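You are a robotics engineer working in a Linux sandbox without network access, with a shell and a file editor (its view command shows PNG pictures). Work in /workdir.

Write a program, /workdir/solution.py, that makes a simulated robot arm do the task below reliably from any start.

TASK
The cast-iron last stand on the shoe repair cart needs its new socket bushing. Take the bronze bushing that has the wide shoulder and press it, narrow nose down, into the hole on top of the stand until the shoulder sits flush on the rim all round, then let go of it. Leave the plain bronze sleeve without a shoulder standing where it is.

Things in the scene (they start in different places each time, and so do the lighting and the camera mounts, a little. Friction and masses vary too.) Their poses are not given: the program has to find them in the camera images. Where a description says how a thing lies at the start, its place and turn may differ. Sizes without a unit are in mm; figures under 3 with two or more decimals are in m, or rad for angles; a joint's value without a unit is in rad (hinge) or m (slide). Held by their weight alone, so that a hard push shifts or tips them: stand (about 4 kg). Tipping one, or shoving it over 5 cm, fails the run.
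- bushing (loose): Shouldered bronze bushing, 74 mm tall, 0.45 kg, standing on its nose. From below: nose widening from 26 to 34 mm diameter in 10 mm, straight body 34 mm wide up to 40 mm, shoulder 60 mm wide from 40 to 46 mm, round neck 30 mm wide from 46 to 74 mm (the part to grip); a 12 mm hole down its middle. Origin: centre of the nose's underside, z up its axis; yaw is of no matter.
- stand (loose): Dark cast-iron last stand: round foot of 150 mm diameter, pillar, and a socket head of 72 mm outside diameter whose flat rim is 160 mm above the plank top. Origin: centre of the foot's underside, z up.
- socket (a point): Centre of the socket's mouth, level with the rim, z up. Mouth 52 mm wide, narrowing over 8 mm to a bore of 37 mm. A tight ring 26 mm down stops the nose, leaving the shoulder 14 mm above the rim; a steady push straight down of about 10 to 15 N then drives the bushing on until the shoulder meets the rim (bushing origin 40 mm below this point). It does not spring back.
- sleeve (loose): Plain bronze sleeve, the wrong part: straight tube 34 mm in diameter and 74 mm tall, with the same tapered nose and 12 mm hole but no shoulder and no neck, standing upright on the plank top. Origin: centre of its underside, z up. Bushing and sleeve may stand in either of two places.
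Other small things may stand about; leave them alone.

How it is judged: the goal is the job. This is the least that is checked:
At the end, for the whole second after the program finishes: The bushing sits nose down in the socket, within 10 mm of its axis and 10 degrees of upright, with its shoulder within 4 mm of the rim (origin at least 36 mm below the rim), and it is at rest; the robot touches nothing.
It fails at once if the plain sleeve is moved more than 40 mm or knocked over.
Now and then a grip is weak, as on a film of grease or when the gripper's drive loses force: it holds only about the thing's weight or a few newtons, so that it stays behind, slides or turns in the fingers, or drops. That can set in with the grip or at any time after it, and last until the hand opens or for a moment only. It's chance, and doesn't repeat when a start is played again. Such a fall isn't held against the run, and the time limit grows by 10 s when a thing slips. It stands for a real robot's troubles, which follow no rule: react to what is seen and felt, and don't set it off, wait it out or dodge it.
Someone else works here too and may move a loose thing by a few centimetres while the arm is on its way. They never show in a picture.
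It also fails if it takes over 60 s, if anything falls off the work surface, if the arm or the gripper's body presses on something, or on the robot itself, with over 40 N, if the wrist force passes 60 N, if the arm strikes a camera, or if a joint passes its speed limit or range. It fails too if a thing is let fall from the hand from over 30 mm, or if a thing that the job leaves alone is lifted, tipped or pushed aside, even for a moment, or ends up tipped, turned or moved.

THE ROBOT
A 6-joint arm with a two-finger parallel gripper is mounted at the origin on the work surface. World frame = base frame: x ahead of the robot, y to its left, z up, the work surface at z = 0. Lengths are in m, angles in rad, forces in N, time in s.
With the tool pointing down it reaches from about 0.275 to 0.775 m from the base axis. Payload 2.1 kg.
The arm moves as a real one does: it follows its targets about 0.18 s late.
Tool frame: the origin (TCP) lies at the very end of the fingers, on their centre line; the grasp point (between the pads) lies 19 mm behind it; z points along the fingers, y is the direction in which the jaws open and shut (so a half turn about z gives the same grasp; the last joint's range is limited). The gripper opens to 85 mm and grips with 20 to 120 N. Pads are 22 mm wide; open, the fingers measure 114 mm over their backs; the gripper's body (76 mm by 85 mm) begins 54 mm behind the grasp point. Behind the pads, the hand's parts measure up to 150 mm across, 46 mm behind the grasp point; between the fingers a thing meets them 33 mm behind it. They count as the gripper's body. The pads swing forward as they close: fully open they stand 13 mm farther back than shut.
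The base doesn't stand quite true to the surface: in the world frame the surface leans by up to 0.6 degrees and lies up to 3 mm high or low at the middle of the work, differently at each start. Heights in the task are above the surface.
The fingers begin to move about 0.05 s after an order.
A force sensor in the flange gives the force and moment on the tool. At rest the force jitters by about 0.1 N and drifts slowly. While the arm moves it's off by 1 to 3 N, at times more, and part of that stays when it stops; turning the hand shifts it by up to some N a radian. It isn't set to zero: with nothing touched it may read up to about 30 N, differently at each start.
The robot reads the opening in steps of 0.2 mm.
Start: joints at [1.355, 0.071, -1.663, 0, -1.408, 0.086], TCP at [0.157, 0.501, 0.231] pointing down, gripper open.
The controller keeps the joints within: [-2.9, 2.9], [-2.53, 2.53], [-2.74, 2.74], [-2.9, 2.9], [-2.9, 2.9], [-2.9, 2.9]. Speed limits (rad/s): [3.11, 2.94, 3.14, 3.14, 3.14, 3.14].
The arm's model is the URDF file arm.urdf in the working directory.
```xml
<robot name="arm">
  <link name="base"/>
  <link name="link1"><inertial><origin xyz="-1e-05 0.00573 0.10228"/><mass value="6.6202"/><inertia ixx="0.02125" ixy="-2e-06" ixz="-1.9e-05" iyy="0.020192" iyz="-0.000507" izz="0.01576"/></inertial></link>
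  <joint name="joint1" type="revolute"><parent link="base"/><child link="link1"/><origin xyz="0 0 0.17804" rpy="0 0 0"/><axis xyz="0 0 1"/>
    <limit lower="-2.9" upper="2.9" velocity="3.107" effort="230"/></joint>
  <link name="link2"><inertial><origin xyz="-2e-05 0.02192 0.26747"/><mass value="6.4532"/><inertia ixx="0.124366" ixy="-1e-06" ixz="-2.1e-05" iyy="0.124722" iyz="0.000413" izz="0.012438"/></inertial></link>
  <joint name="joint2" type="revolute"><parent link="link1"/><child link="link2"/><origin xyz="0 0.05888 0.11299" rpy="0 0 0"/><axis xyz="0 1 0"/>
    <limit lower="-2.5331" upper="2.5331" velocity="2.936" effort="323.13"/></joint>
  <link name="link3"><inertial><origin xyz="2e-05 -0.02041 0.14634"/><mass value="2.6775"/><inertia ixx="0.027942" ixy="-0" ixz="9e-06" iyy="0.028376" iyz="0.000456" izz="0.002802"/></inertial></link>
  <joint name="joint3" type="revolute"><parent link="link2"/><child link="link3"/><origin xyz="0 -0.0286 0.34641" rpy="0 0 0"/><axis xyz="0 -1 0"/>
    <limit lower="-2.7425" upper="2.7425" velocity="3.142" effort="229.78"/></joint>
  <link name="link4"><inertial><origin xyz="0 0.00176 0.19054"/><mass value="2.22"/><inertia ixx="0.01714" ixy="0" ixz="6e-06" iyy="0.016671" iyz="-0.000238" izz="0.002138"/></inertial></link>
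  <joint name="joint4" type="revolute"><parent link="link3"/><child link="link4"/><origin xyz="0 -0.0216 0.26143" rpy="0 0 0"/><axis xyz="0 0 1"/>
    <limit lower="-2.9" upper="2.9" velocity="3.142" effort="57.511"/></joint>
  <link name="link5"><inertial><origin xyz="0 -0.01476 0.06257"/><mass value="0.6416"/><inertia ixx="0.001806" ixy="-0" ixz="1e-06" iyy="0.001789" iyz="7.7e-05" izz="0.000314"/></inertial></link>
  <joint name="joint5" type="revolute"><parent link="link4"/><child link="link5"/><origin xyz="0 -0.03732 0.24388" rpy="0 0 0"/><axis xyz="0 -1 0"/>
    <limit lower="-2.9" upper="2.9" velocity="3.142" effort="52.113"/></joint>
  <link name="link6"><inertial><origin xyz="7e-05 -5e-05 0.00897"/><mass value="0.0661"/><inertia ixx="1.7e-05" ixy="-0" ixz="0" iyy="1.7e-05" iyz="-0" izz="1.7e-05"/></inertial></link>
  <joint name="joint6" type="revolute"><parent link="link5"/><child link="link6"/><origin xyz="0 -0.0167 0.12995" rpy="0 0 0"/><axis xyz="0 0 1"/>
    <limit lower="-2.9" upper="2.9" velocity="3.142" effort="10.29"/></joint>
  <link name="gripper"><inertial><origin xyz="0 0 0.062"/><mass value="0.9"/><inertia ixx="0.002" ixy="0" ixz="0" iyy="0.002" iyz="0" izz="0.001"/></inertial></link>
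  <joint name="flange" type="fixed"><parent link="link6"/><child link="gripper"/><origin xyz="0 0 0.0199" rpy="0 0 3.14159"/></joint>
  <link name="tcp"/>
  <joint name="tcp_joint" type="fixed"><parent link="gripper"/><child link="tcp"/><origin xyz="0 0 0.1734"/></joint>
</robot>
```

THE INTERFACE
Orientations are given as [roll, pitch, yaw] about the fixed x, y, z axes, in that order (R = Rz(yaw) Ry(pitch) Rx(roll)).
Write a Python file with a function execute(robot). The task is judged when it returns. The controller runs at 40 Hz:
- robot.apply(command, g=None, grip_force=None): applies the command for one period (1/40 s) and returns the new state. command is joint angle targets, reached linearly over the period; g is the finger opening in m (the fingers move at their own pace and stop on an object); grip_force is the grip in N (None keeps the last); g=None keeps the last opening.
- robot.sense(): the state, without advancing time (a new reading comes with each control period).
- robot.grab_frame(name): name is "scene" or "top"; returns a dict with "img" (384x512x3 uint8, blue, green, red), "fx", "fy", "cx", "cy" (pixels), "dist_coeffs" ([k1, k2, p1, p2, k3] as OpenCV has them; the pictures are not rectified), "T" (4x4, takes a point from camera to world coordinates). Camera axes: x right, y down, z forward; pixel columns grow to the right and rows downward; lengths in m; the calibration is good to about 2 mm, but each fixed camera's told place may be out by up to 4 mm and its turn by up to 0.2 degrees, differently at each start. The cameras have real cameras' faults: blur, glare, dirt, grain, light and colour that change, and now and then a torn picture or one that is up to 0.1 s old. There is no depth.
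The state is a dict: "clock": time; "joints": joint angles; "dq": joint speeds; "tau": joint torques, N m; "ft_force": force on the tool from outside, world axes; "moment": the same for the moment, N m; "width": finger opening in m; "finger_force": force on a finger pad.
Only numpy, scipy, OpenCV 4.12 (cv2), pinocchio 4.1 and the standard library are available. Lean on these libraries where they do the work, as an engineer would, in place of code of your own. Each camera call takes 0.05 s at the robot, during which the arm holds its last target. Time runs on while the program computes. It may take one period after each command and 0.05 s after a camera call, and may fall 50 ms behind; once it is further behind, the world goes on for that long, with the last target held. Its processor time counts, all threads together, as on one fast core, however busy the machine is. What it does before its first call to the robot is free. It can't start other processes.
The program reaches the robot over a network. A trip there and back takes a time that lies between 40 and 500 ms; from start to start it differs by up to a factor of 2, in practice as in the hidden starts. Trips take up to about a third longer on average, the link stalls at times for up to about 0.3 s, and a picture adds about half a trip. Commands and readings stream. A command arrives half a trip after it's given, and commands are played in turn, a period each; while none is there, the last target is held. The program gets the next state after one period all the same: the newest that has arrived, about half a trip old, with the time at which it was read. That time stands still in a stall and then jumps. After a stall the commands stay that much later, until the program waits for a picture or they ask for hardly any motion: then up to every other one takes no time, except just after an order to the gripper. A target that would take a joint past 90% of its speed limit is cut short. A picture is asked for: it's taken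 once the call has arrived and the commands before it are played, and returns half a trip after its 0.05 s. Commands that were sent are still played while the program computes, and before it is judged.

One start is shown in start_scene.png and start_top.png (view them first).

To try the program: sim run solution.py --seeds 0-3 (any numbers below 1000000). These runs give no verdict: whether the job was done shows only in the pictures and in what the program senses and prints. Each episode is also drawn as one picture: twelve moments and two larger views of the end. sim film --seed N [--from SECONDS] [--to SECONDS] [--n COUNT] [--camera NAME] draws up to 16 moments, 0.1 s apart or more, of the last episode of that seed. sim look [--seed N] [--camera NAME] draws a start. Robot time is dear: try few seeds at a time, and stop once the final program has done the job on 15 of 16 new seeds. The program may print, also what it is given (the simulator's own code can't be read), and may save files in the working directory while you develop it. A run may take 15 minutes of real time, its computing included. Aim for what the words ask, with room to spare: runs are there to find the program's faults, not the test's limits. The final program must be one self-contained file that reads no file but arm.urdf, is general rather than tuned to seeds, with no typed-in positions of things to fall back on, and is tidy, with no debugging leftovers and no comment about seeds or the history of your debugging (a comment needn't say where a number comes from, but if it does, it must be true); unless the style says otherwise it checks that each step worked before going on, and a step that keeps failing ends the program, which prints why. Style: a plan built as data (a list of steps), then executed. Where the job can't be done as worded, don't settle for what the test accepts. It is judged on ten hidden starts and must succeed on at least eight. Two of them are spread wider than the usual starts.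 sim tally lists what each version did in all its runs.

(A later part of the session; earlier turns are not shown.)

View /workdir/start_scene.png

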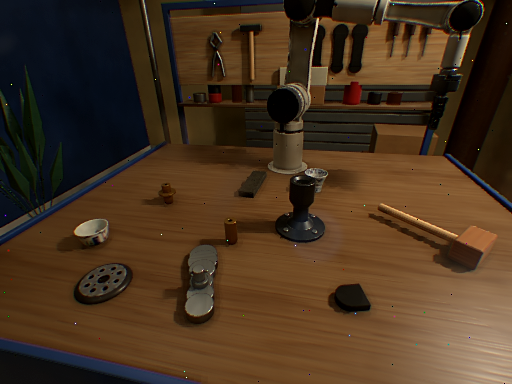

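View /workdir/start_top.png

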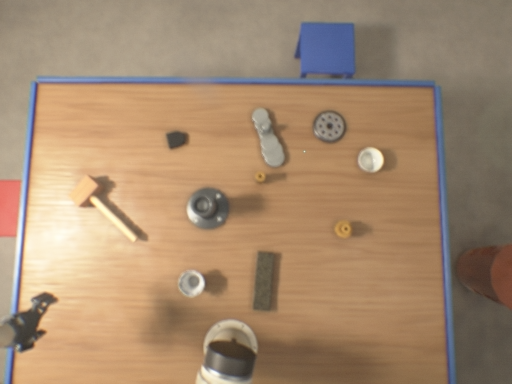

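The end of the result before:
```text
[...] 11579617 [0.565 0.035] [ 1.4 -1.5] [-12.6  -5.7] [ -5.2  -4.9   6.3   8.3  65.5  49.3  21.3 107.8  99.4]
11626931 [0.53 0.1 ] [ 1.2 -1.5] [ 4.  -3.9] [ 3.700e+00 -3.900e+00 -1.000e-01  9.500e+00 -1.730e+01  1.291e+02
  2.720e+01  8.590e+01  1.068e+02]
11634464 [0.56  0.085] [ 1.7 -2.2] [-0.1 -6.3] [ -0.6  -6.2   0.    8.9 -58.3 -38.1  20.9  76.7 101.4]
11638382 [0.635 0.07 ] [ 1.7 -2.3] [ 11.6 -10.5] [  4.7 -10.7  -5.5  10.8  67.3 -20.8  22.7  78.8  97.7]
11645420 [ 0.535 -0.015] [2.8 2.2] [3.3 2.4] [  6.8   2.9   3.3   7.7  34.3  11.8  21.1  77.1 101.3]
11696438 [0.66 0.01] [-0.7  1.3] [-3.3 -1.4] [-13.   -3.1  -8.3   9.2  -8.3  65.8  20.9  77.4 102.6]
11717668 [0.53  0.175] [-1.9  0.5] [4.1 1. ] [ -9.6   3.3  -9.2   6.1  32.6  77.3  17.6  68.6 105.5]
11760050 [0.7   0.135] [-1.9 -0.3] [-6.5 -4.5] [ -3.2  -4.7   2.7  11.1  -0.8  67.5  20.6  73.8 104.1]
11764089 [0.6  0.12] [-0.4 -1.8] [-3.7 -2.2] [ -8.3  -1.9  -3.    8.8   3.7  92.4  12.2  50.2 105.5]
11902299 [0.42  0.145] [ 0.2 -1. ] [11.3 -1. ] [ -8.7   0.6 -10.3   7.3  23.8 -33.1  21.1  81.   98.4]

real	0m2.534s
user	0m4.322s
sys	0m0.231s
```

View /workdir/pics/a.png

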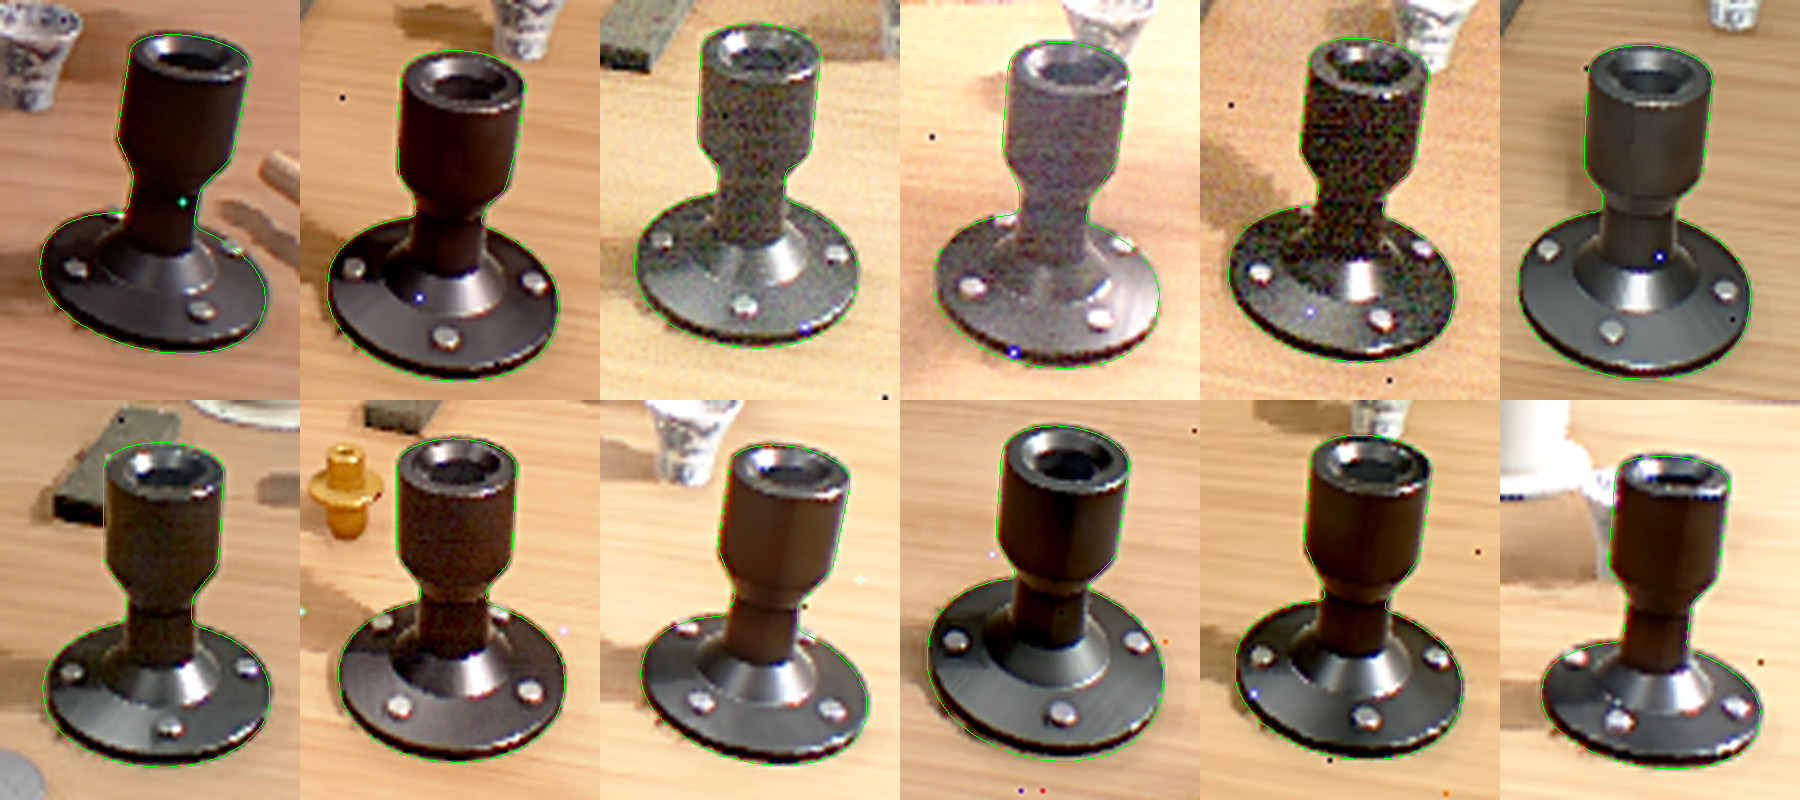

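```bash
cd /workdir; sed -i 's/^STAND = .*/STAND = [[(0, 75), (8, 75)], [(8, 21), (77, 21)], [(77, 21), (102, 36), (160, 36)]]/' vis.py
cat > exp_body.py <<'E'
import pinocchio as pin, pickle
M=pin.buildModelFromUrdf('arm.urdf'); D=M.createData(); TCP=M.getFrameId('tcp')
def fk(q):
    pin.framesForwardKinematics(M,D,q); return D.oMf[TCP].copy()
def ik(T,q):
    q=q.copy()
    for _ in range(50):
        e=pin.log6(fk(q).actInv(T)).vector
        if np.linalg.norm(e)<1e-6: break
        J=pin.computeFrameJacobian(M,D,q,TCP)
        q+=np.clip(J.T@np.linalg.solve(J@J.T+1e-5*np.eye(6),e),-.3,.3)
    return q
def fit(V,shape,feat,o):
    w=V.window(rings(shape,o),7); f=V.maps[feat][w[0][1]:w[1][1],w[0][0]:w[1][0]].ravel()
    def r(x):
        m=V.draw(rings(shape,o+np.r_[x-100,0]*1e-3),w).ravel()
        A=np.c_[m,np.ones_like(m)].astype(float); return f-A@np.linalg.lstsq(A,f,rcond=None)[0]
    s=least_squares(r,np.full(2,100.),diff_step=.01,jac='3-point',max_nfev=10)
    return o+np.r_[s.x-100,0]*1e-3
def fuse(Vs,ps,h):
    A=np.diag([0,0,1/4.]);b=np.zeros(3)
    for V,p in zip(Vs,ps):
        d=unit(p+h*UP-V.eye); W=(np.eye(3)-np.outer(d,d))/(11 if V.name=='top' else 7.5); A=A+W;b+=W@p
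    return np.linalg.solve(A,b)
def execute(robot):
    S,T=[View(n,[robot.grab_frame(n) for _ in range(2)]) for n in('scene','top')]
    gx,gy=np.meshgrid(np.arange(.3,.75,.005),np.arange(-.4,.3,.005),indexing='ij')
    P={}
    for nm,sh,ft,h,d in(('s',STAND,'iron',.01,31),('b',BUSHING,'bronze',.046,11)):
        px=T.project(np.stack([gx,gy,0*gx+h],-1)).reshape(*gx.shape,2).astype(np.float32)
        m=cv2.remap(T.maps[ft],px,None,cv2.INTER_LINEAR)
        k=cv2.getStructuringElement(cv2.MORPH_ELLIPSE,(d,d)).astype(np.float32)
        i=np.argmax(cv2.filter2D(m,-1,k)); o=np.array([gx.flat[i],gy.flat[i],0])
        ps=[fit(V,sh,ft,o) for V in(S,T)]; P[nm]=fuse((S,T),ps,.05); print(nm,np.round(ps,4),P[nm].round(4))
    st={'q':robot.sense()['joints'].copy()}; log=[]; pics=[]
    def step(q,tag,**k):
        s=robot.apply(q,**k); st['q']=q
        log.append((tag,s['clock'],fk(q).translation,fk(s['joints']).translation,s['ft_force'],s['moment'],s['width'],s['finger_force'])); return s
    R=np.diag([1.,-1,-1])
    if fk(st['q']).rotation[1,0]<0: R=np.diag([-1.,1,-1])
    def move(p,t,tag):
        A=fk(st['q']); w=pin.log3(A.rotation.T@R); n=int(t*40)
        for i in range(1,n+1):
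            u=i/n;u=u**3*(10-15*u+6*u*u)
            step(ik(pin.SE3(A.rotation@pin.exp3(w*u),A.translation*(1-u)+u*p),st['q']),tag)
    def hold(t,tag,**k): return [step(st['q'],tag,**k) for _ in range(int(t*40))]
    def snap(): pics.append([robot.grab_frame(n) for n in('scene','top')]+[st['q']])
    b,s=P['b'],P['s']
    move(b+.26*UP,2.2,'go'); move(b+.12*UP,.8,'hover'); hold(.4,'h',g=.07); snap()
    move(b+.052*UP,1,'down'); hold(.5,'h'); snap(); hold(1.2,'close',g=0.,grip_force=60)
    move(b+.25*UP,1.2,'lift'); hold(.6,'h2'); move(s+.235*UP,1.2,'carry'); hold(.4,'h3'); snap()
    f0=np.mean([x['ft_force'] for x in hold(.3,'tare')],0)
    p=s+.235*UP
    while p[2]>s[2]+.160:
        p=p-UP*(.015 if p[2]>s[2]+.214 else .004)/40
        x=step(ik(pin.SE3(R,p),st['q']),'ins')
        if np.linalg.norm(x['ft_force']-f0)>22: break
    hold(1,'press'); hold(1,'open',g=.06); move(p+.08*UP,.8,'up'); hold(.3,'e'); snap()
    pickle.dump((log,pics,f0,P),open('data/exp%d.pkl'%int(S.eye[0]*1e7),'wb'))
E
cat vis.py exp_body.py > exp.py; sim run exp.py --seeds 1
cat > pl.py <<'E'
import pickle,sys,numpy as np
np.set_printoptions(suppress=True,linewidth=200)
log,pics,f0,P=pickle.load(open(sys.argv[1],'rb'))
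m0=log[0][5];F0=log[0][4]
for i,l in enumerate(log):
    if i%5==0: print(l[0],'%.2f'%l[1],(l[2]*1e3).round(1),((l[3]-l[2])*1e3).round(2),(l[4]-F0).round(1),(l[5]-m0).round(3),round(l[6]*1e3,1),round(l[7],1))
E
python3 pl.py data/exp11638382.pkl
```

```text
seed 1: ran (30.1 s)
  peaks (forces smoothed over 0.04 s; joint_speed as a share of its limit): {'wrist_N': 26.85, 'joint_speed': 0.64}
  printed:
    s [[0.646  0.0594 0.    ]
     [0.6368 0.0678 0.    ]] [ 0.6396  0.0628 -0.0012]
    b [[ 0.5486 -0.29    0.    ]
     [ 0.542  -0.2848  0.    ]] [ 0.5449 -0.2887 -0.0007]
seed 1 drawn, picture: /workdir/pics/film_13_1.png
1 run
go 1.00 [156.5 500.9 231.1] [-0.01  0.01 -0.01] [0. 0. 0.] [0. 0. 0.] 85.5 0.0
go 1.12 [157.6 498.7 231.1] [-1.11  2.25 -0.08] [ 0.1  0.1 -0.3] [ 0.007 -0.003  0.005] 85.5 0.0
go 1.23 [162.7 488.3 231.5] [-6.23 12.67 -0.45] [-0.2 -0.  -0.4] [-0.004  0.009 -0.001] 85.5 0.0
go 1.37 [173.9 465.5 232.3] [-17.07  34.38  -1.22] [-0.2  0.6  0.4] [0.032 0.014 0.004] 85.5 0.0
go 1.47 [192.2 428.4 233.6] [-33.08  66.49  -2.86] [ 0.1  1.3 -0.7] [0.047 0.025 0.009] 85.5 0.0
go 1.62 [217.5 376.9 235.5] [-48.23  97.87  -4.05] [-0.6  0.9 -0.8] [0.02  0.019 0.001] 85.5 0.0
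go 1.71 [249.2 312.4 237.8] [-71.98 146.89  -5.28] [-1.1  0.8 -0.7] [ 0.064  0.04  -0.008] 85.5 0.0
go 1.88 [285.9 237.8 240.5] [-83.34 171.01  -6.19] [-0.7  1.8  1. ] [ 0.068  0.047 -0.009] 85.5 0.0
go 2.00 [325.9 156.4 243.4] [-95.06 197.33  -6.2 ] [-1.1  1.  -0.9] [ 0.057  0.042 -0.018] 85.5 0.0
go 2.12 [367.2  72.5 246.4] [-101.73  214.56   -5.91] [-2.1  2.  -0.1] [ 0.045  0.048 -0.022] 85.5 0.0
go 2.24 [407.6  -9.7 249.3] [-105.73  226.7    -5.72] [ 0.2  1.2 -1.1] [ 0.05   0.045 -0.03 ] 85.5 0.0
go 2.37 [445.2 -86.  252.1] [-102.45  222.47   -5.34] [-1.1  0.4  0.2] [ 0.037  0.03  -0.049] 85.5 0.0
go 2.50 [ 478.  -152.7  254.5] [-92.76 201.21  -4.04] [-1.8  0.3 -0.1] [ 0.041  0.054 -0.057] 85.5 0.0
go 2.62 [ 504.7 -207.   256.4] [-81.57 175.64  -2.99] [-3.   0.1  1.2] [ 0.035  0.037 -0.057] 85.5 0.0
go 2.74 [ 524.3 -247.   257.8] [-69.24 147.02  -2.44] [-3.8 -1.6  1.8] [ 0.028  0.043 -0.059] 85.5 0.0
go 2.88 [ 536.9 -272.6  258.7] [-49.95 104.82  -1.9 ] [-3.8  0.2 -0.6] [ 0.025  0.023 -0.057] 85.5 0.0
go 2.99 [ 543.1 -285.2  259.2] [-34.27  70.25  -1.69] [-4.7 -1.  -0.5] [ 0.021  0.037 -0.059] 85.5 0.0
go 3.11 [ 544.8 -288.6  259.3] [-19.83  38.96  -1.49] [-3.6 -1.4 -0.7] [ 0.033  0.048 -0.061] 85.5 0.0
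hover 3.23 [ 544.9 -288.7  258.3] [-8.92 15.56 -0.29] [-3.8 -0.3 -1.2] [ 0.045  0.048 -0.063] 85.5 0.0
hover 3.38 [ 544.9 -288.7  244.8] [-3.06  3.54 13.77] [-4.7 -0.1 -0.5] [ 0.063  0.05  -0.064] 85.5 0.0
hover 3.48 [ 544.9 -288.7  213.4] [-1.2   1.32 45.9 ] [-4.2  0.4 -0. ] [ 0.09   0.044 -0.062] 85.5 0.0
hover 3.62 [ 544.9 -288.7  173.1] [ 0.55  0.51 81.47] [-4.3 -0.1  0.4] [ 0.087  0.061 -0.064] 85.5 0.0
hover 3.73 [ 544.9 -288.7  138.8] [ 0.93  0.23 96.36] [-4.3  0.3  0.4] [ 0.101  0.06  -0.06 ] 85.5 0.0
hover 3.86 [ 544.9 -288.7  121.6] [ 0.86  0.18 80.15] [-4.9  0.2 -0.4] [ 0.091  0.049 -0.063] 85.5 0.0
h 3.99 [ 544.9 -288.7  119.3] [ 0.19  0.47 44.86] [-5.6  0.3 -0.7] [ 0.097  0.061 -0.061] 85.5 0.0
h 4.12 [ 544.9 -288.7  119.3] [-0.41  0.71 17.67] [-4.2 -0.2 -0.2] [ 0.094  0.052 -0.061] 85.5 0.0
h 4.22 [ 544.9 -288.7  119.3] [-0.62  0.71  5.32] [-4.4  0.  -1.2] [ 0.096  0.06  -0.057] 78.7 0.0
h 4.38 [ 544.9 -288.7  119.3] [0.24 0.11 1.83] [-4.8  0.4 -0.1] [ 0.098  0.066 -0.058] 70.0 0.0
down 5.03 [ 544.9 -288.7  118.2] [0.03 0.01 1.15] [-4.7  0.1  0.1] [ 0.093  0.057 -0.062] 70.0 0.0
down 5.16 [ 544.9 -288.7  112.3] [0.03 0.01 7.07] [-4.6  0.1  0.1] [ 0.094  0.06  -0.056] 70.0 0.0
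down 5.28 [ 544.9 -288.7  100.6] [ 0.11 -0.02 18.28] [-4.8  0.3  0.1] [ 0.099  0.047 -0.056] 70.0 0.0
down 5.40 [ 544.9 -288.7   85.3] [ 0.19 -0.06 31.25] [-4.7 -0.3  0.5] [ 0.097  0.057 -0.072] 70.0 0.0
down 5.53 [ 544.9 -288.7   70. ] [ 0.3  -0.11 38.98] [-4.1  0.3  0.7] [ 0.1    0.062 -0.054] 70.0 0.0
down 5.67 [ 544.9 -288.7   58.4] [ 0.11 -0.03 37.11] [-4.5 -0.3  0.1] [ 0.094  0.066 -0.065] 70.0 0.0
down 5.78 [ 544.9 -288.7   52.4] [-0.09  0.06 29.9 ] [-4.8  0.6 -0.3] [ 0.093  0.055 -0.068] 70.0 0.0
down 5.92 [ 544.9 -288.7   51.3] [-0.31  0.16 15.09] [-5.2  0.4 -0.5] [ 0.093  0.058 -0.069] 70.0 0.0
h 6.02 [ 544.9 -288.7   51.3] [-0.36  0.17  7.04] [-4.4  0.6 -0.6] [ 0.094  0.066 -0.059] 70.0 0.0
h 6.16 [ 544.9 -288.7   51.3] [-0.2   0.11  1.58] [-4.6  0.2 -0.5] [ 0.1    0.06  -0.068] 70.0 0.0
h 6.28 [ 544.9 -288.7   51.3] [ 0.13 -0.04  0.73] [-5.1  0.3 -0.4] [ 0.103  0.07  -0.067] 70.0 0.0
h 6.41 [ 544.9 -288.7   51.3] [ 0.22 -0.08  0.57] [-5.2  0.2  0.1] [ 0.093  0.061 -0.061] 70.0 0.0
close 7.03 [ 544.9 -288.7   51.3] [0.01 0.01 0.02] [-4.8  0.5  0.1] [ 0.097  0.054 -0.064] 70.0 0.0
close 7.16 [ 544.9 -288.7   51.3] [ 0.01 -0.02  0.02] [-4.6  0.3 -0.4] [ 0.101  0.053 -0.055] 64.2 0.0
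close 7.28 [ 544.9 -288.7   51.3] [ 0.   -0.02  0.02] [-4.5  0.2 -0.1] [ 0.095  0.061 -0.056] 47.0 0.0
close 7.40 [ 544.9 -288.7   51.3] [ 0.06 -0.35  0.14] [-6.   1.6 14.2] [ 0.66   0.246 -0.058] 28.4 48.5
close 7.53 [ 544.9 -288.7   51.3] [ 0.1  -0.35  0.2 ] [-5.3  2.7 12.1] [ 0.861  0.132 -0.063] 28.2 59.3
close 7.66 [ 544.9 -288.7   51.3] [ 0.1  -0.36  0.21] [-5.7  2.7 12.7] [ 0.864  0.136 -0.058] 28.2 59.3
close 7.78 [ 544.9 -288.7   51.3] [ 0.1  -0.35  0.2 ] [-5.4  2.6 12.4] [ 0.865  0.134 -0.056] 28.2 59.3
close 7.88 [ 544.9 -288.7   51.3] [ 0.1  -0.36  0.21] [-5.2  2.7 12.5] [ 0.862  0.132 -0.052] 28.2 59.3
close 8.00 [ 544.9 -288.7   51.3] [ 0.1  -0.35  0.2 ] [-5.3  2.8 12.7] [ 0.853  0.135 -0.062] 28.2 59.3
lift 8.16 [ 544.9 -288.7   51.5] [ 0.1  -0.36  0.07] [-5.1  2.9 12.4] [ 0.862  0.13  -0.061] 28.2 59.3
lift 8.28 [ 544.9 -288.7   56.2] [ 0.1  -0.35 -4.67] [-5.3  2.8 12.5] [ 0.854  0.136 -0.06 ] 28.2 59.3
lift 8.40 [ 544.9 -288.7   71.8] [  0.09  -0.35 -20.29] [-5.   2.5 11.9] [ 0.812  0.11  -0.055] 28.2 59.2
lift 8.53 [ 544.9 -288.7   99.2] [ -0.89   0.07 -46.94] [-4.5  0.3 -5.6] [ 0.095  0.03  -0.059] 28.0 59.3
lift 8.63 [ 544.9 -288.7  134.9] [ -2.07   0.58 -75.94] [-5.1  0.5 -6.4] [ 0.109  0.099 -0.06 ] 28.0 59.3
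lift 8.78 [ 544.9 -288.7  173.3] [ -0.74   0.08 -88.  ] [-4.1  0.2 -6.3] [ 0.093  0.063 -0.057] 28.0 59.3
lift 8.91 [ 544.9 -288.7  207.8] [  0.34  -0.4  -93.06] [-5.2 -0.5 -6.1] [ 0.078  0.027 -0.061] 28.0 59.4
lift 9.03 [ 544.9 -288.7  232.9] [ -0.13  -0.19 -87.8 ] [-4.7  0.1 -6.2] [ 0.111  0.103 -0.057] 28.0 59.4
lift 9.16 [ 544.9 -288.7  246.1] [  0.39  -0.42 -65.43] [-4.7  0.3 -4.4] [ 0.092  0.078 -0.067] 28.0 59.4
lift 9.28 [ 544.9 -288.7  249.3] [  0.7   -0.56 -38.56] [-4.8  0.6 -4.3] [ 0.109  0.084 -0.065] 28.0 59.4
h2 9.42 [ 544.9 -288.7  249.3] [  0.63  -0.53 -13.56] [-4.8  0.3 -4.3] [ 0.097  0.086 -0.064] 28.0 59.4
h2 9.53 [ 544.9 -288.7  249.3] [ 0.32 -0.38 -4.6 ] [-5.   0.3 -4.5] [ 0.098  0.087 -0.058] 28.0 59.4
h2 9.64 [ 544.9 -288.7  249.3] [-0.11 -0.1  -1.83] [-4.6  0.  -5. ] [ 0.1    0.079 -0.062] 28.0 59.4
h2 9.78 [ 544.9 -288.7  249.3] [-0.26  0.01 -0.97] [-4.9  0.3 -4.8] [ 0.09   0.074 -0.053] 28.0 59.4
h2 9.92 [ 544.9 -288.7  249.3] [-0.18 -0.01 -0.59] [-5.  -0.  -5.2] [ 0.098  0.081 -0.066] 28.0 59.4
carry 10.03 [ 545.8 -285.3  249.2] [-1.04 -3.41 -0.2 ] [-4.8  0.1 -5.2] [ 0.095  0.079 -0.073] 28.0 59.4
carry 10.17 [ 551.  -266.   248.3] [ -6.2  -22.72   0.86] [-4.7  0.  -4.8] [ 0.092  0.079 -0.062] 28.0 59.4
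carry 10.25 [ 561.9 -225.4  246.5] [-16.96 -63.     2.89] [-4.9 -0.6 -5.3] [ 0.03   0.112 -0.067] 28.0 59.4
carry 10.42 [ 577.7 -166.9  243.9] [ -29.27 -108.54    4.86] [-5.4 -1.7 -5.2] [-0.112  0.137 -0.063] 28.0 59.4
carry 10.53 [595.9 -99.2 240.9] [ -39.84 -148.5     6.56] [-5.3 -2.1 -5.6] [-0.085  0.138 -0.06 ] 28.0 59.4
carry 10.66 [613.5 -33.9 238.1] [ -44.52 -168.43    8.1 ] [-5.6 -2.2 -4.7] [-0.077  0.114 -0.073] 28.0 59.4
carry 10.78 [627.6  18.3 235.8] [ -41.82 -161.11    8.56] [-4.   1.2 -4.9] [ 0.003  0.029 -0.066] 28.0 59.4
carry 10.91 [636.2  50.3 234.3] [ -33.06 -127.44    7.5 ] [-4.3  1.1 -4.1] [ 0.16   0.067 -0.066] 28.0 59.4
carry 11.04 [639.4  62.  233.8] [-19.17 -75.35   4.95] [-5.2  0.5 -4. ] [ 0.265  0.016 -0.066] 28.0 59.4
h3 11.16 [639.6  62.8 233.8] [ -9.23 -34.56   2.27] [-4.1  1.7 -5.5] [ 0.307  0.008 -0.061] 28.0 59.4
h3 11.28 [639.6  62.8 233.8] [-3.29 -9.38  0.37] [-4.1  1.8 -4.9] [ 0.303  0.035 -0.075] 28.0 59.4
h3 11.40 [639.6  62.8 233.8] [-1.18 -2.3   0.06] [-4.3  0.4 -5. ] [ 0.169  0.051 -0.071] 28.0 59.4
tare 12.03 [639.6  62.8 233.8] [-0.02 -0.14  0.06] [-4.5 -0.5 -5.1] [ 0.095  0.072 -0.079] 28.0 59.4
tare 12.14 [639.6  62.8 233.8] [-0.01 -0.06  0.03] [-4.8 -0.4 -5.1] [ 0.09   0.077 -0.07 ] 28.0 59.4
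tare 12.25 [639.6  62.8 233.8] [-0.01 -0.02  0.01] [-4.5 -0.3 -5. ] [ 0.091  0.076 -0.068] 28.0 59.4
ins 12.39 [639.6  62.8 232.3] [-0.   -0.    1.51] [-4.4 -0.5 -5. ] [ 0.091  0.067 -0.068] 28.0 59.4
ins 12.52 [639.6  62.8 230.4] [-0.   -0.01  3.38] [-4.7 -0.3 -4.8] [ 0.092  0.072 -0.079] 28.0 59.4
ins 12.66 [639.6  62.8 228.5] [0.05 0.   5.13] [-5.1 -0.3 -4.5] [ 0.095  0.094 -0.071] 28.0 59.4
ins 12.76 [639.6  62.8 226.7] [0.28 0.04 5.91] [-5.2  0.  -4.3] [ 0.096  0.057 -0.073] 28.0 59.4
ins 12.89 [639.6  62.8 224.8] [0.05 0.   5.41] [-4.2  0.  -5. ] [ 0.093  0.073 -0.062] 28.0 59.4
ins 13.03 [639.6  62.8 222.9] [ 0.02 -0.01  5.17] [-4.9  0.  -4.3] [ 0.099  0.059 -0.069] 28.0 59.4
ins 13.14 [639.6  62.8 221. ] [ 0.01 -0.    5.27] [-4.7  0.2 -4.3] [ 0.103  0.066 -0.073] 28.0 59.4
ins 13.27 [639.6  62.8 219.2] [ 0.   -0.    5.25] [-4.3  0.6 -4.6] [ 0.096  0.067 -0.061] 28.0 59.4
ins 13.41 [639.6  62.8 217.3] [ 0.01 -0.01  4.99] [-4.7 -0.2 -4.7] [ 0.086  0.065 -0.07 ] 28.0 59.4
ins 13.50 [639.6  62.8 215.4] [ 0.   -0.    5.49] [-4.7  0.3 -4.3] [ 0.098  0.064 -0.058] 28.0 59.4
ins 13.64 [639.6  62.8 213.5] [ 0.   -0.01  5.22] [-4.5  0.1 -5. ] [ 0.101  0.072 -0.07 ] 28.0 59.4
ins 13.78 [639.6  62.8 212.2] [-0.   -0.01  4.55] [-4.3  0.3 -5.1] [ 0.102  0.073 -0.063] 28.0 59.4
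ins 13.90 [639.6  62.8 211.7] [ 0.   -0.01  3.17] [-4.7  0.4 -4.9] [ 0.095  0.073 -0.061] 28.0 59.4
ins 14.03 [639.6  62.8 211.2] [-0.03 -0.01  1.91] [-4.5 -0.1 -5. ] [ 0.101  0.071 -0.067] 28.0 59.4
ins 14.12 [639.6  62.8 210.7] [-0.04 -0.01  1.6 ] [-4.5  0.4 -4.6] [ 0.093  0.071 -0.06 ] 28.0 59.4
ins 14.28 [639.6  62.8 210.2] [ 0.02 -0.    1.43] [-4.7  0.4 -4.6] [ 0.1    0.058 -0.061] 28.0 59.4
ins 14.39 [639.6  62.8 209.7] [ 0.01 -0.01  1.46] [-4.8  0.1 -4.8] [ 0.096  0.072 -0.068] 28.0 59.4
ins 14.52 [639.6  62.8 209.2] [ 0.01 -0.    1.44] [-5.   0.3 -4.8] [ 0.1    0.07  -0.057] 28.0 59.4
ins 14.63 [639.6  62.8 208.7] [ 0.01 -0.    1.47] [-4.5  0.1 -4.9] [ 0.099  0.073 -0.052] 28.0 59.4
ins 14.77 [639.6  62.8 208.2] [ 0.   -0.    1.43] [-4.5  0.3 -4.7] [ 0.097  0.069 -0.068] 28.0 59.4
ins 14.89 [639.6  62.8 207.7] [ 0.   -0.01  1.43] [-4.6  0.3 -4.9] [ 0.099  0.066 -0.053] 28.0 59.4
ins 15.03 [639.6  62.8 207.2] [ 0.   -0.    1.39] [-4.6 -0.2 -4.7] [ 0.098  0.066 -0.064] 28.0 59.4
ins 15.14 [639.6  62.8 206.7] [0.   0.   1.43] [-4.7 -0.2 -4.5] [ 0.092  0.061 -0.072] 28.0 59.4
ins 15.28 [639.6  62.8 206.2] [-0.   -0.    1.39] [-4.9  0.3 -5. ] [ 0.095  0.063 -0.075] 28.0 59.4
ins 15.38 [639.6  62.8 205.7] [ 0.   -0.01  1.46] [-4.4 -0.2 -4.7] [ 0.093  0.073 -0.067] 28.0 59.4
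ins 15.53 [639.6  62.8 205.2] [ 0.   -0.01  1.39] [-4.7  0.1 -4.8] [ 0.098  0.065 -0.064] 28.0 59.4
ins 15.65 [639.6  62.8 204.7] [ 0.   -0.01  1.39] [-4.7 -0.1 -5. ] [ 0.095  0.083 -0.063] 28.0 59.4
ins 15.78 [639.6  62.8 204.2] [-0.   -0.01  1.39] [-5.   0.1 -5.2] [ 0.092  0.071 -0.06 ] 28.0 59.4
ins 15.90 [639.6  62.8 203.7] [ 0.   -0.01  1.47] [-4.9  0.2 -5. ] [ 0.1    0.082 -0.059] 28.0 59.4
ins 16.01 [639.6  62.8 203.2] [ 0.   -0.    1.56] [-5.1 -0.1 -4.7] [ 0.094  0.076 -0.066] 28.0 59.4
ins 16.15 [639.6  62.8 202.7] [ 0.   -0.    1.48] [-4.7 -0.  -4.7] [ 0.096  0.067 -0.067] 28.0 59.4
ins 16.27 [639.6  62.8 202.2] [ 0.   -0.01  1.5 ] [-4.8  0.2 -4.6] [ 0.092  0.069 -0.063] 28.0 59.4
ins 16.40 [639.6  62.8 201.7] [-0.   -0.    1.49] [-4.7 -0.2 -4.7] [ 0.093  0.066 -0.062] 28.0 59.4
ins 16.52 [639.6  62.8 201.2] [ 0.   -0.    1.52] [-5.   0.  -4.7] [ 0.096  0.072 -0.066] 28.0 59.4
ins 16.62 [639.6  62.8 200.7] [ 0.   -0.01  1.59] [-4.8  0.2 -4.5] [ 0.096  0.07  -0.062] 28.0 59.4
ins 16.77 [639.6  62.8 200.2] [-0.   -0.    1.53] [-4.9 -0.  -4.5] [ 0.097  0.069 -0.068] 28.0 59.4
ins 16.90 [639.6  62.8 199.7] [ 0.   -0.01  1.49] [-4.6  0.1 -4.7] [ 0.1    0.062 -0.066] 28.0 59.4
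ins 17.02 [639.6  62.8 199.2] [-0.01 -0.    1.52] [-4.8  0.  -4.6] [ 0.092  0.074 -0.071] 28.0 59.4
ins 17.14 [639.6  62.8 198.7] [-0.   -0.01  1.53] [-4.8  0.2 -4.6] [ 0.1    0.064 -0.068] 28.0 59.4
ins 17.27 [639.6  62.8 198.2] [-0.  -0.   1.5] [-5.   0.3 -4.2] [ 0.091  0.064 -0.068] 28.0 59.4
ins 17.40 [639.6  62.8 197.7] [-0.   -0.01  1.49] [-4.6  0.  -4.7] [ 0.097  0.064 -0.065] 28.0 59.4
ins 17.52 [639.6  62.8 197.2] [ 0.01 -0.01  1.54] [-4.4  0.  -4.8] [ 0.095  0.071 -0.075] 28.0 59.4
ins 17.64 [639.6  62.8 196.7] [ 0.   -0.    1.53] [-4.7  0.3 -4.8] [ 0.095  0.067 -0.061] 28.0 59.4
ins 17.76 [639.6  62.8 196.2] [-0.    0.    1.56] [-4.6  0.5 -4.8] [ 0.093  0.07  -0.058] 28.0 59.4
ins 17.90 [639.6  62.8 195.7] [ 0.   -0.01  1.49] [-4.5  0.5 -4.7] [ 0.098  0.075 -0.057] 28.0 59.4
ins 18.02 [639.6  62.8 195.2] [-0.01 -0.    1.53] [-4.9  0.4 -4.6] [ 0.099  0.069 -0.064] 28.0 59.4
ins 18.15 [639.6  62.8 194.7] [ 0.   -0.    1.49] [-4.6  0.1 -4.7] [ 0.088  0.065 -0.056] 28.0 59.4
ins 18.26 [639.6  62.8 194.2] [ 0.01 -0.    1.56] [-4.3 -0.1 -4.5] [ 0.089  0.067 -0.066] 28.0 59.4
ins 18.39 [639.6  62.8 193.7] [-0.   -0.    1.52] [-4.4 -0.1 -4.6] [ 0.091  0.062 -0.072] 28.0 59.4
ins 18.52 [639.6  62.8 193.2] [0.02 0.   1.5 ] [-4.8  0.2 -4.3] [ 0.113  0.052 -0.07 ] 28.0 59.4
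ins 18.64 [639.6  62.8 192.7] [0.06 0.01 1.57] [-4.2  0.1 -4.2] [ 0.137  0.    -0.071] 28.0 59.4
ins 18.77 [639.6  62.8 192.2] [0.12 0.02 1.58] [-3.9  0.3 -4.4] [ 0.184 -0.077 -0.061] 28.0 59.4
ins 18.91 [639.6  62.8 191.7] [0.18 0.02 1.59] [-3.3  0.2 -4. ] [ 0.22  -0.181 -0.074] 28.0 59.4
ins 19.02 [639.6  62.8 191.2] [0.21 0.08 1.69] [-3.   0.4 -3.7] [ 0.254 -0.274 -0.069] 28.0 59.5
ins 19.16 [639.6  62.8 190.7] [0.23 0.1  1.64] [-2.7  0.6 -3.6] [ 0.319 -0.391 -0.063] 28.0 59.5
ins 19.27 [639.6  62.8 190.2] [0.18 0.1  1.56] [-2.1  0.9 -4.3] [ 0.401 -0.502 -0.067] 28.0 59.4
ins 19.40 [639.6  62.8 189.7] [0.16 0.1  1.52] [-1.3  1.3 -4.4] [ 0.444 -0.557 -0.058] 28.0 59.4
ins 19.52 [639.6  62.8 189.2] [0.13 0.1  1.54] [-1.5  1.2 -4.4] [ 0.482 -0.597 -0.062] 28.0 59.4
ins 19.65 [639.6  62.8 188.7] [0.12 0.1  1.55] [-1.5  1.8 -4.1] [ 0.52  -0.634 -0.056] 28.0 59.4
ins 19.77 [639.6  62.8 188.2] [0.1  0.1  1.54] [-1.4  1.7 -4.4] [ 0.556 -0.664 -0.065] 28.0 59.4
ins 19.90 [639.6  62.8 187.7] [0.09 0.09 1.54] [-1.4  2.  -4.4] [ 0.584 -0.7   -0.057] 28.0 59.4
ins 20.02 [639.6  62.8 187.2] [0.07 0.1  1.53] [-1.3  2.2 -4.2] [ 0.595 -0.742 -0.068] 28.0 59.4
ins 20.16 [639.6  62.8 186.7] [0.06 0.1  1.49] [-1.1  2.6 -4. ] [ 0.624 -0.754 -0.059] 28.0 59.4
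ins 20.27 [639.6  62.8 186.2] [0.06 0.09 1.53] [-1.   2.6 -3.9] [ 0.646 -0.779 -0.057] 28.0 59.4
ins 20.39 [639.6  62.8 185.7] [0.05 0.09 1.55] [-0.7  2.6 -3.9] [ 0.668 -0.775 -0.055] 28.0 59.4
ins 20.49 [639.6  62.8 185.2] [0.05 0.09 1.66] [-0.7  2.6 -4. ] [ 0.675 -0.797 -0.053] 28.0 59.4
ins 20.64 [639.6  62.8 184.7] [0.04 0.09 1.55] [-0.6  2.5 -3.8] [ 0.693 -0.825 -0.064] 28.0 59.4
ins 20.77 [639.6  62.8 184.2] [0.03 0.1  1.54] [-0.7  2.3 -3.4] [ 0.701 -0.842 -0.059] 28.0 59.4
ins 20.91 [639.6  62.8 183.7] [0.02 0.1  1.48] [-0.8  2.4 -3.9] [ 0.713 -0.848 -0.063] 28.0 59.4
ins 21.02 [639.6  62.8 183.2] [0.05 0.09 1.54] [-0.4  2.5 -1.7] [ 0.691 -0.865 -0.059] 28.0 59.7
ins 21.15 [639.6  62.8 182.7] [0.19 0.11 1.98] [-0.9  1.7  1.4] [ 0.577 -0.738 -0.069] 28.0 60.0
ins 21.28 [639.6  62.8 182.2] [0.35 0.09 2.38] [-1.3  1.3  7. ] [ 0.492 -0.614 -0.063] 28.0 60.6
ins 21.40 [639.6  62.8 181.7] [0.47 0.07 2.81] [-2.   1.4  9.4] [ 0.506 -0.495 -0.064] 28.0 60.8
ins 21.52 [639.6  62.8 181.2] [0.51 0.05 3.03] [-2.2  1.4  9.8] [ 0.496 -0.458 -0.068] 28.0 60.8
ins 21.65 [639.6  62.8 180.7] [0.52 0.07 3.22] [-2.3  1.5  9.8] [ 0.496 -0.44  -0.067] 28.0 60.8
ins 21.77 [639.6  62.8 180.2] [0.53 0.06 3.27] [-2.1  1.3  9.9] [ 0.494 -0.429 -0.051] 28.0 60.8
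ins 21.90 [639.6  62.8 179.7] [0.53 0.06 3.27] [-2.4  1.5 10.2] [ 0.493 -0.429 -0.066] 28.0 60.8
ins 22.02 [639.6  62.8 179.2] [0.53 0.07 3.27] [-2.5  1.3  9.9] [ 0.49  -0.422 -0.061] 28.0 60.8
ins 22.13 [639.6  62.8 178.7] [0.53 0.07 3.33] [-2.3  1.5  9.7] [ 0.489 -0.427 -0.065] 28.0 60.8
ins 22.27 [639.6  62.8 178.2] [0.54 0.06 3.31] [-2.   1.2  9.9] [ 0.497 -0.427 -0.062] 28.0 60.8
ins 22.39 [639.6  62.8 177.7] [0.54 0.07 3.31] [-2.2  1.4 10.1] [ 0.494 -0.432 -0.061] 28.0 60.8
ins 22.51 [639.6  62.8 177.2] [0.54 0.06 3.34] [-2.5  1.3 10.2] [ 0.487 -0.426 -0.065] 28.0 60.8
ins 22.65 [639.6  62.8 176.7] [0.54 0.07 3.28] [-2.7  1.4 10.1] [ 0.498 -0.426 -0.068] 28.0 60.8
ins 22.78 [639.6  62.8 176.2] [0.53 0.06 3.24] [-2.3  1.5 10.3] [ 0.49  -0.428 -0.062] 28.0 60.8
ins 22.90 [639.6  62.8 175.7] [0.53 0.07 3.27] [-2.1  1.6 10.3] [ 0.49  -0.417 -0.054] 28.0 60.8
ins 23.03 [639.6  62.8 175.2] [0.53 0.07 3.24] [-2.5  1.7 10.1] [ 0.49  -0.418 -0.052] 28.0 60.8
ins 23.15 [639.6  62.8 174.7] [0.54 0.06 3.28] [-2.7  1.6 10.4] [ 0.494 -0.409 -0.059] 28.0 60.8
ins 23.27 [639.6  62.8 174.2] [0.53 0.06 3.3 ] [-2.2  1.6 10.1] [ 0.495 -0.402 -0.055] 28.0 60.8
ins 23.41 [639.6  62.8 173.7] [0.53 0.06 3.23] [-2.4  1.4 10.2] [ 0.489 -0.412 -0.069] 28.0 60.8
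ins 23.52 [639.6  62.8 173.2] [0.53 0.06 3.27] [-2.4  1.6 10.1] [ 0.496 -0.4   -0.058] 28.0 60.8
ins 23.62 [639.6  62.8 172.7] [0.53 0.06 3.4 ] [-2.3  1.5 10.2] [ 0.489 -0.405 -0.054] 28.0 60.8
ins 23.77 [639.6  62.8 172.2] [0.53 0.06 3.31] [-2.2  1.5 10. ] [ 0.486 -0.399 -0.061] 28.0 60.8
ins 23.90 [639.6  62.8 171.7] [0.53 0.06 3.26] [-2.2  1.2 10. ] [ 0.499 -0.398 -0.065] 28.0 60.8
ins 24.02 [639.6  62.8 171.2] [0.53 0.07 3.27] [-2.3  1.7  9.8] [ 0.494 -0.387 -0.058] 28.0 60.8
ins 24.14 [639.6  62.8 170.7] [0.52 0.07 3.29] [-2.6  1.6  9.7] [ 0.496 -0.395 -0.061] 28.0 60.8
ins 24.28 [639.6  62.8 170.2] [0.53 0.06 3.23] [-2.6  1.4 10.2] [ 0.49  -0.388 -0.067] 28.0 60.8
ins 24.40 [639.6  62.8 169.7] [0.53 0.06 3.25] [-2.5  1.6  9.8] [ 0.5   -0.384 -0.064] 28.0 60.8
ins 24.52 [639.6  62.8 169.2] [0.53 0.06 3.26] [-2.3  1.6  9.6] [ 0.494 -0.384 -0.063] 28.0 60.8
ins 24.65 [639.6  62.8 168.7] [0.52 0.07 3.26] [-2.4  1.8  9.8] [ 0.496 -0.384 -0.059] 28.0 60.8
ins 24.77 [639.6  62.8 168.2] [0.52 0.06 3.26] [-2.2  1.5 10.1] [ 0.499 -0.38  -0.058] 28.0 60.8
ins 24.90 [639.6  62.8 167.7] [0.54 0.05 3.3 ] [-2.6  1.2 12. ] [ 0.487 -0.356 -0.058] 28.0 61.0
ins 25.02 [639.6  62.8 167.2] [0.64 0.   3.74] [-3.2  0.8 14.5] [ 0.502 -0.193 -0.054] 28.0 61.2
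press 25.15 [639.6  62.8 166.8] [ 0.75 -0.05  4.06] [-4.2  0.6 18.1] [ 0.52  -0.009 -0.046] 28.0 61.5
press 25.27 [639.6  62.8 166.8] [ 0.84 -0.09  4.  ] [-5.3  0.5 21.7] [ 0.548  0.18  -0.036] 28.0 61.8
press 25.40 [639.6  62.8 166.8] [ 0.92 -0.12  3.95] [-6.2  0.3 24.9] [ 0.567  0.36  -0.019] 28.0 62.1
press 25.52 [639.6  62.8 166.8] [ 0.96 -0.14  3.92] [-6.8  0.3 26.3] [0.582 0.488 0.   ] 28.0 62.3
press 25.62 [639.6  62.8 166.8] [ 0.97 -0.16  3.91] [-6.9  0.4 26.6] [ 0.582  0.495 -0.013] 28.0 62.3
press 25.77 [639.6  62.8 166.8] [ 0.97 -0.15  3.9 ] [-6.9  0.1 27. ] [ 0.564  0.522 -0.002] 28.0 62.3
press 25.90 [639.6  62.8 166.8] [ 0.98 -0.15  3.91] [-7.   0.2 27.1] [ 0.576  0.515 -0.01 ] 28.0 62.3
press 26.02 [639.6  62.8 166.8] [ 0.98 -0.16  3.9 ] [-7.1  0.3 26.6] [ 0.573  0.532 -0.01 ] 28.0 62.3
open 26.15 [639.6  62.8 166.8] [ 0.98 -0.15  3.9 ] [-6.9  0.3 26.8] [ 0.567  0.522 -0.006] 28.0 62.3
open 26.28 [639.6  62.8 166.8] [ 0.98 -0.15  3.91] [-7.   0.2 26.9] [ 0.575  0.526 -0.007] 28.0 62.3
open 26.39 [639.6  62.8 166.8] [ 0.23 -0.26  2.04] [-4.8 -0.1 -0.5] [ 0.096  0.062 -0.067] 36.5 0.0
open 26.53 [639.6  62.8 166.8] [-0.75 -0.43 -0.61] [-4.7 -0.3 -0.3] [ 0.099  0.063 -0.065] 57.4 0.0
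open 26.65 [639.6  62.8 166.8] [-0.63 -0.27 -0.68] [-4.5 -0.1  0.3] [ 0.089  0.06  -0.064] 60.1 0.0
open 26.78 [639.6  62.8 166.8] [-0.55 -0.16 -0.71] [-4.5  0.1  0.1] [ 0.096  0.052 -0.065] 60.1 0.0
open 26.80 [639.6  62.8 166.8] [-0.54 -0.16 -0.7 ] [-4.7 -0.3  0.2] [ 0.097  0.055 -0.065] 60.1 0.0
open 27.02 [639.6  62.8 166.8] [-0.48 -0.08 -0.71] [-4.5  0.1  0. ] [ 0.089  0.053 -0.064] 60.1 0.0
up 27.16 [639.6  62.8 166.8] [-0.46 -0.06 -0.74] [-4.3 -0.  -0.2] [ 0.098  0.052 -0.067] 60.1 0.0
up 27.27 [639.6  62.8 170.7] [-0.45 -0.1  -4.62] [-4.3 -0.  -0.2] [ 0.097  0.057 -0.067] 60.1 0.0
up 27.41 [639.6  62.8 184.9] [ -0.45  -0.11 -18.77] [-4.6  0.  -0. ] [ 0.099  0.062 -0.068] 60.1 0.0
up 27.52 [639.6  62.8 206.8] [ -0.8   -0.14 -40.18] [-4.6 -0.1 -0.3] [ 0.09   0.062 -0.065] 60.1 0.0
up 27.66 [639.6  62.8 228.8] [ -0.79  -0.14 -51.88] [-4.6 -0.5 -1.4] [ 0.095  0.058 -0.067] 60.1 0.0
up 27.77 [639.6  62.8 242.9] [ -0.16  -0.04 -49.66] [-4.9 -0.  -1. ] [ 0.092  0.069 -0.06 ] 60.1 0.0
up 27.90 [639.6  62.8 246.8] [  0.61   0.09 -30.3 ] [-4.5 -0.1 -0.1] [ 0.096  0.061 -0.062] 60.1 0.0
e 28.00 [639.6  62.8 246.8] [  0.52   0.08 -17.  ] [-4.5 -0.6  0.2] [ 0.089  0.057 -0.072] 60.1 0.0
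e 28.16 [639.6  62.8 246.8] [ 0.39  0.06 -3.99] [-4.5  0.5 -0.1] [ 0.101  0.058 -0.052] 60.1 0.0
```

View /workdir/pics/film_13_1.png

```bash
cd /workdir; python3 -c "
import pickle,cv2,numpy as np
log,pics,f0,P=pickle.load(open('data/exp11638382.pkl','rb'))
cv2.imwrite('pics/a.png',np.vstack([np.hstack([cv2.resize(p[0]['img'][60:300,110:360],None,fx=2,fy=2,interpolation=2) for p in pics]),np.hstack([cv2.resize(p[1]['img'][100:384,140:390],None,fx=2,fy=2,interpolation=2) for p in pics])]))
print([p[2].round(2) for p in pics])"
```

View /workdir/pics/a.png

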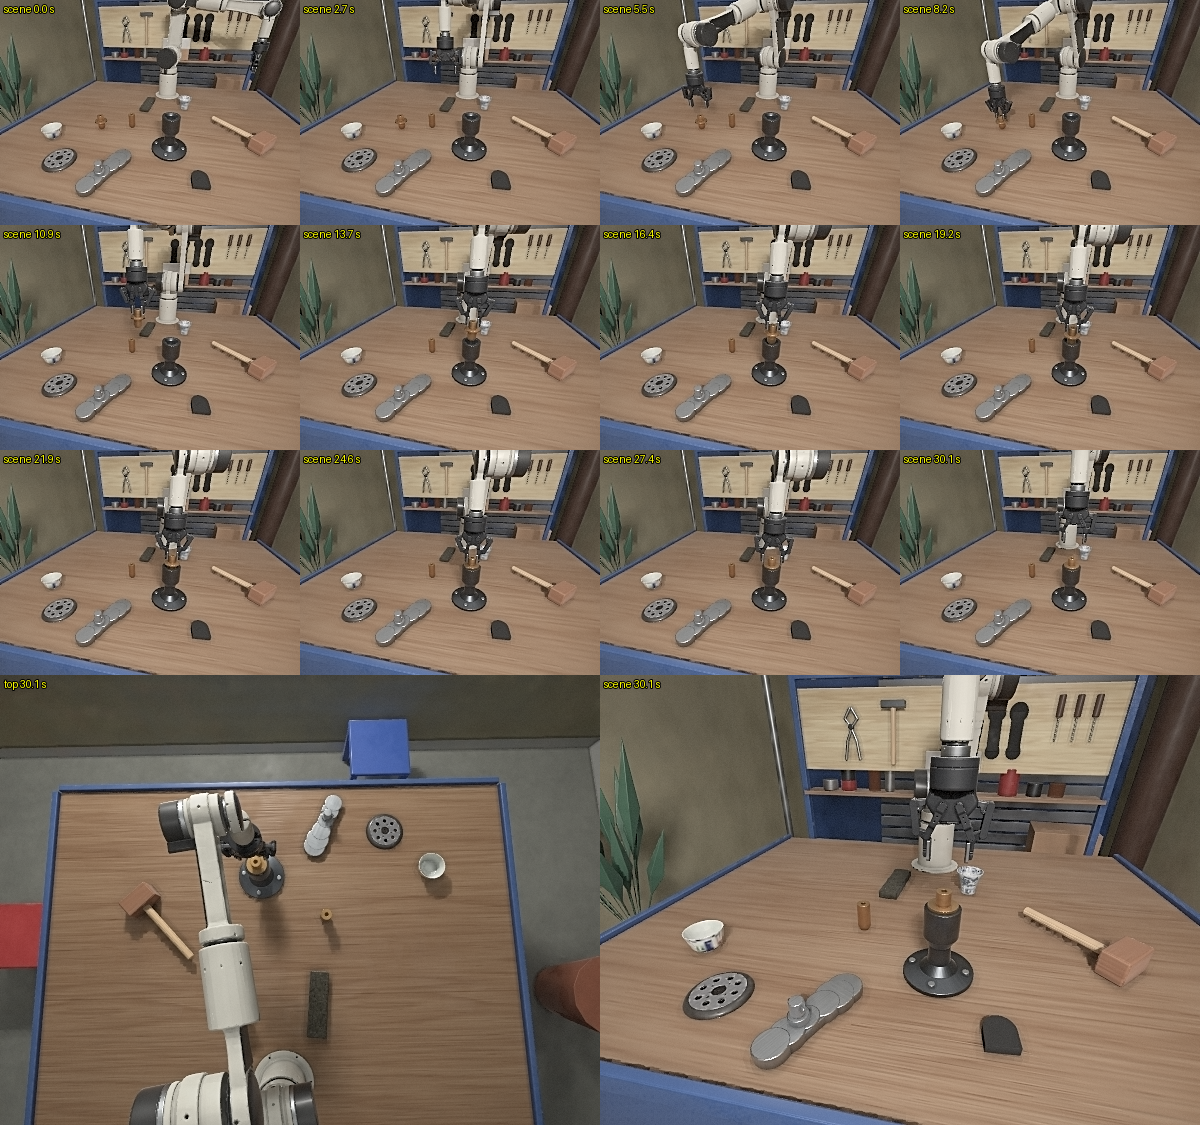

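```text
[array([-0.41,  0.41, -1.5 ,  0.  , -1.24, -0.41]), array([-0.41,  0.48, -1.54,  0.  , -1.11, -0.41]), array([ 0.17,  0.41, -1.26,  0.  , -1.47,  0.17]), array([ 0.17,  0.41, -1.24, -0.  , -1.49,  0.17])]
```

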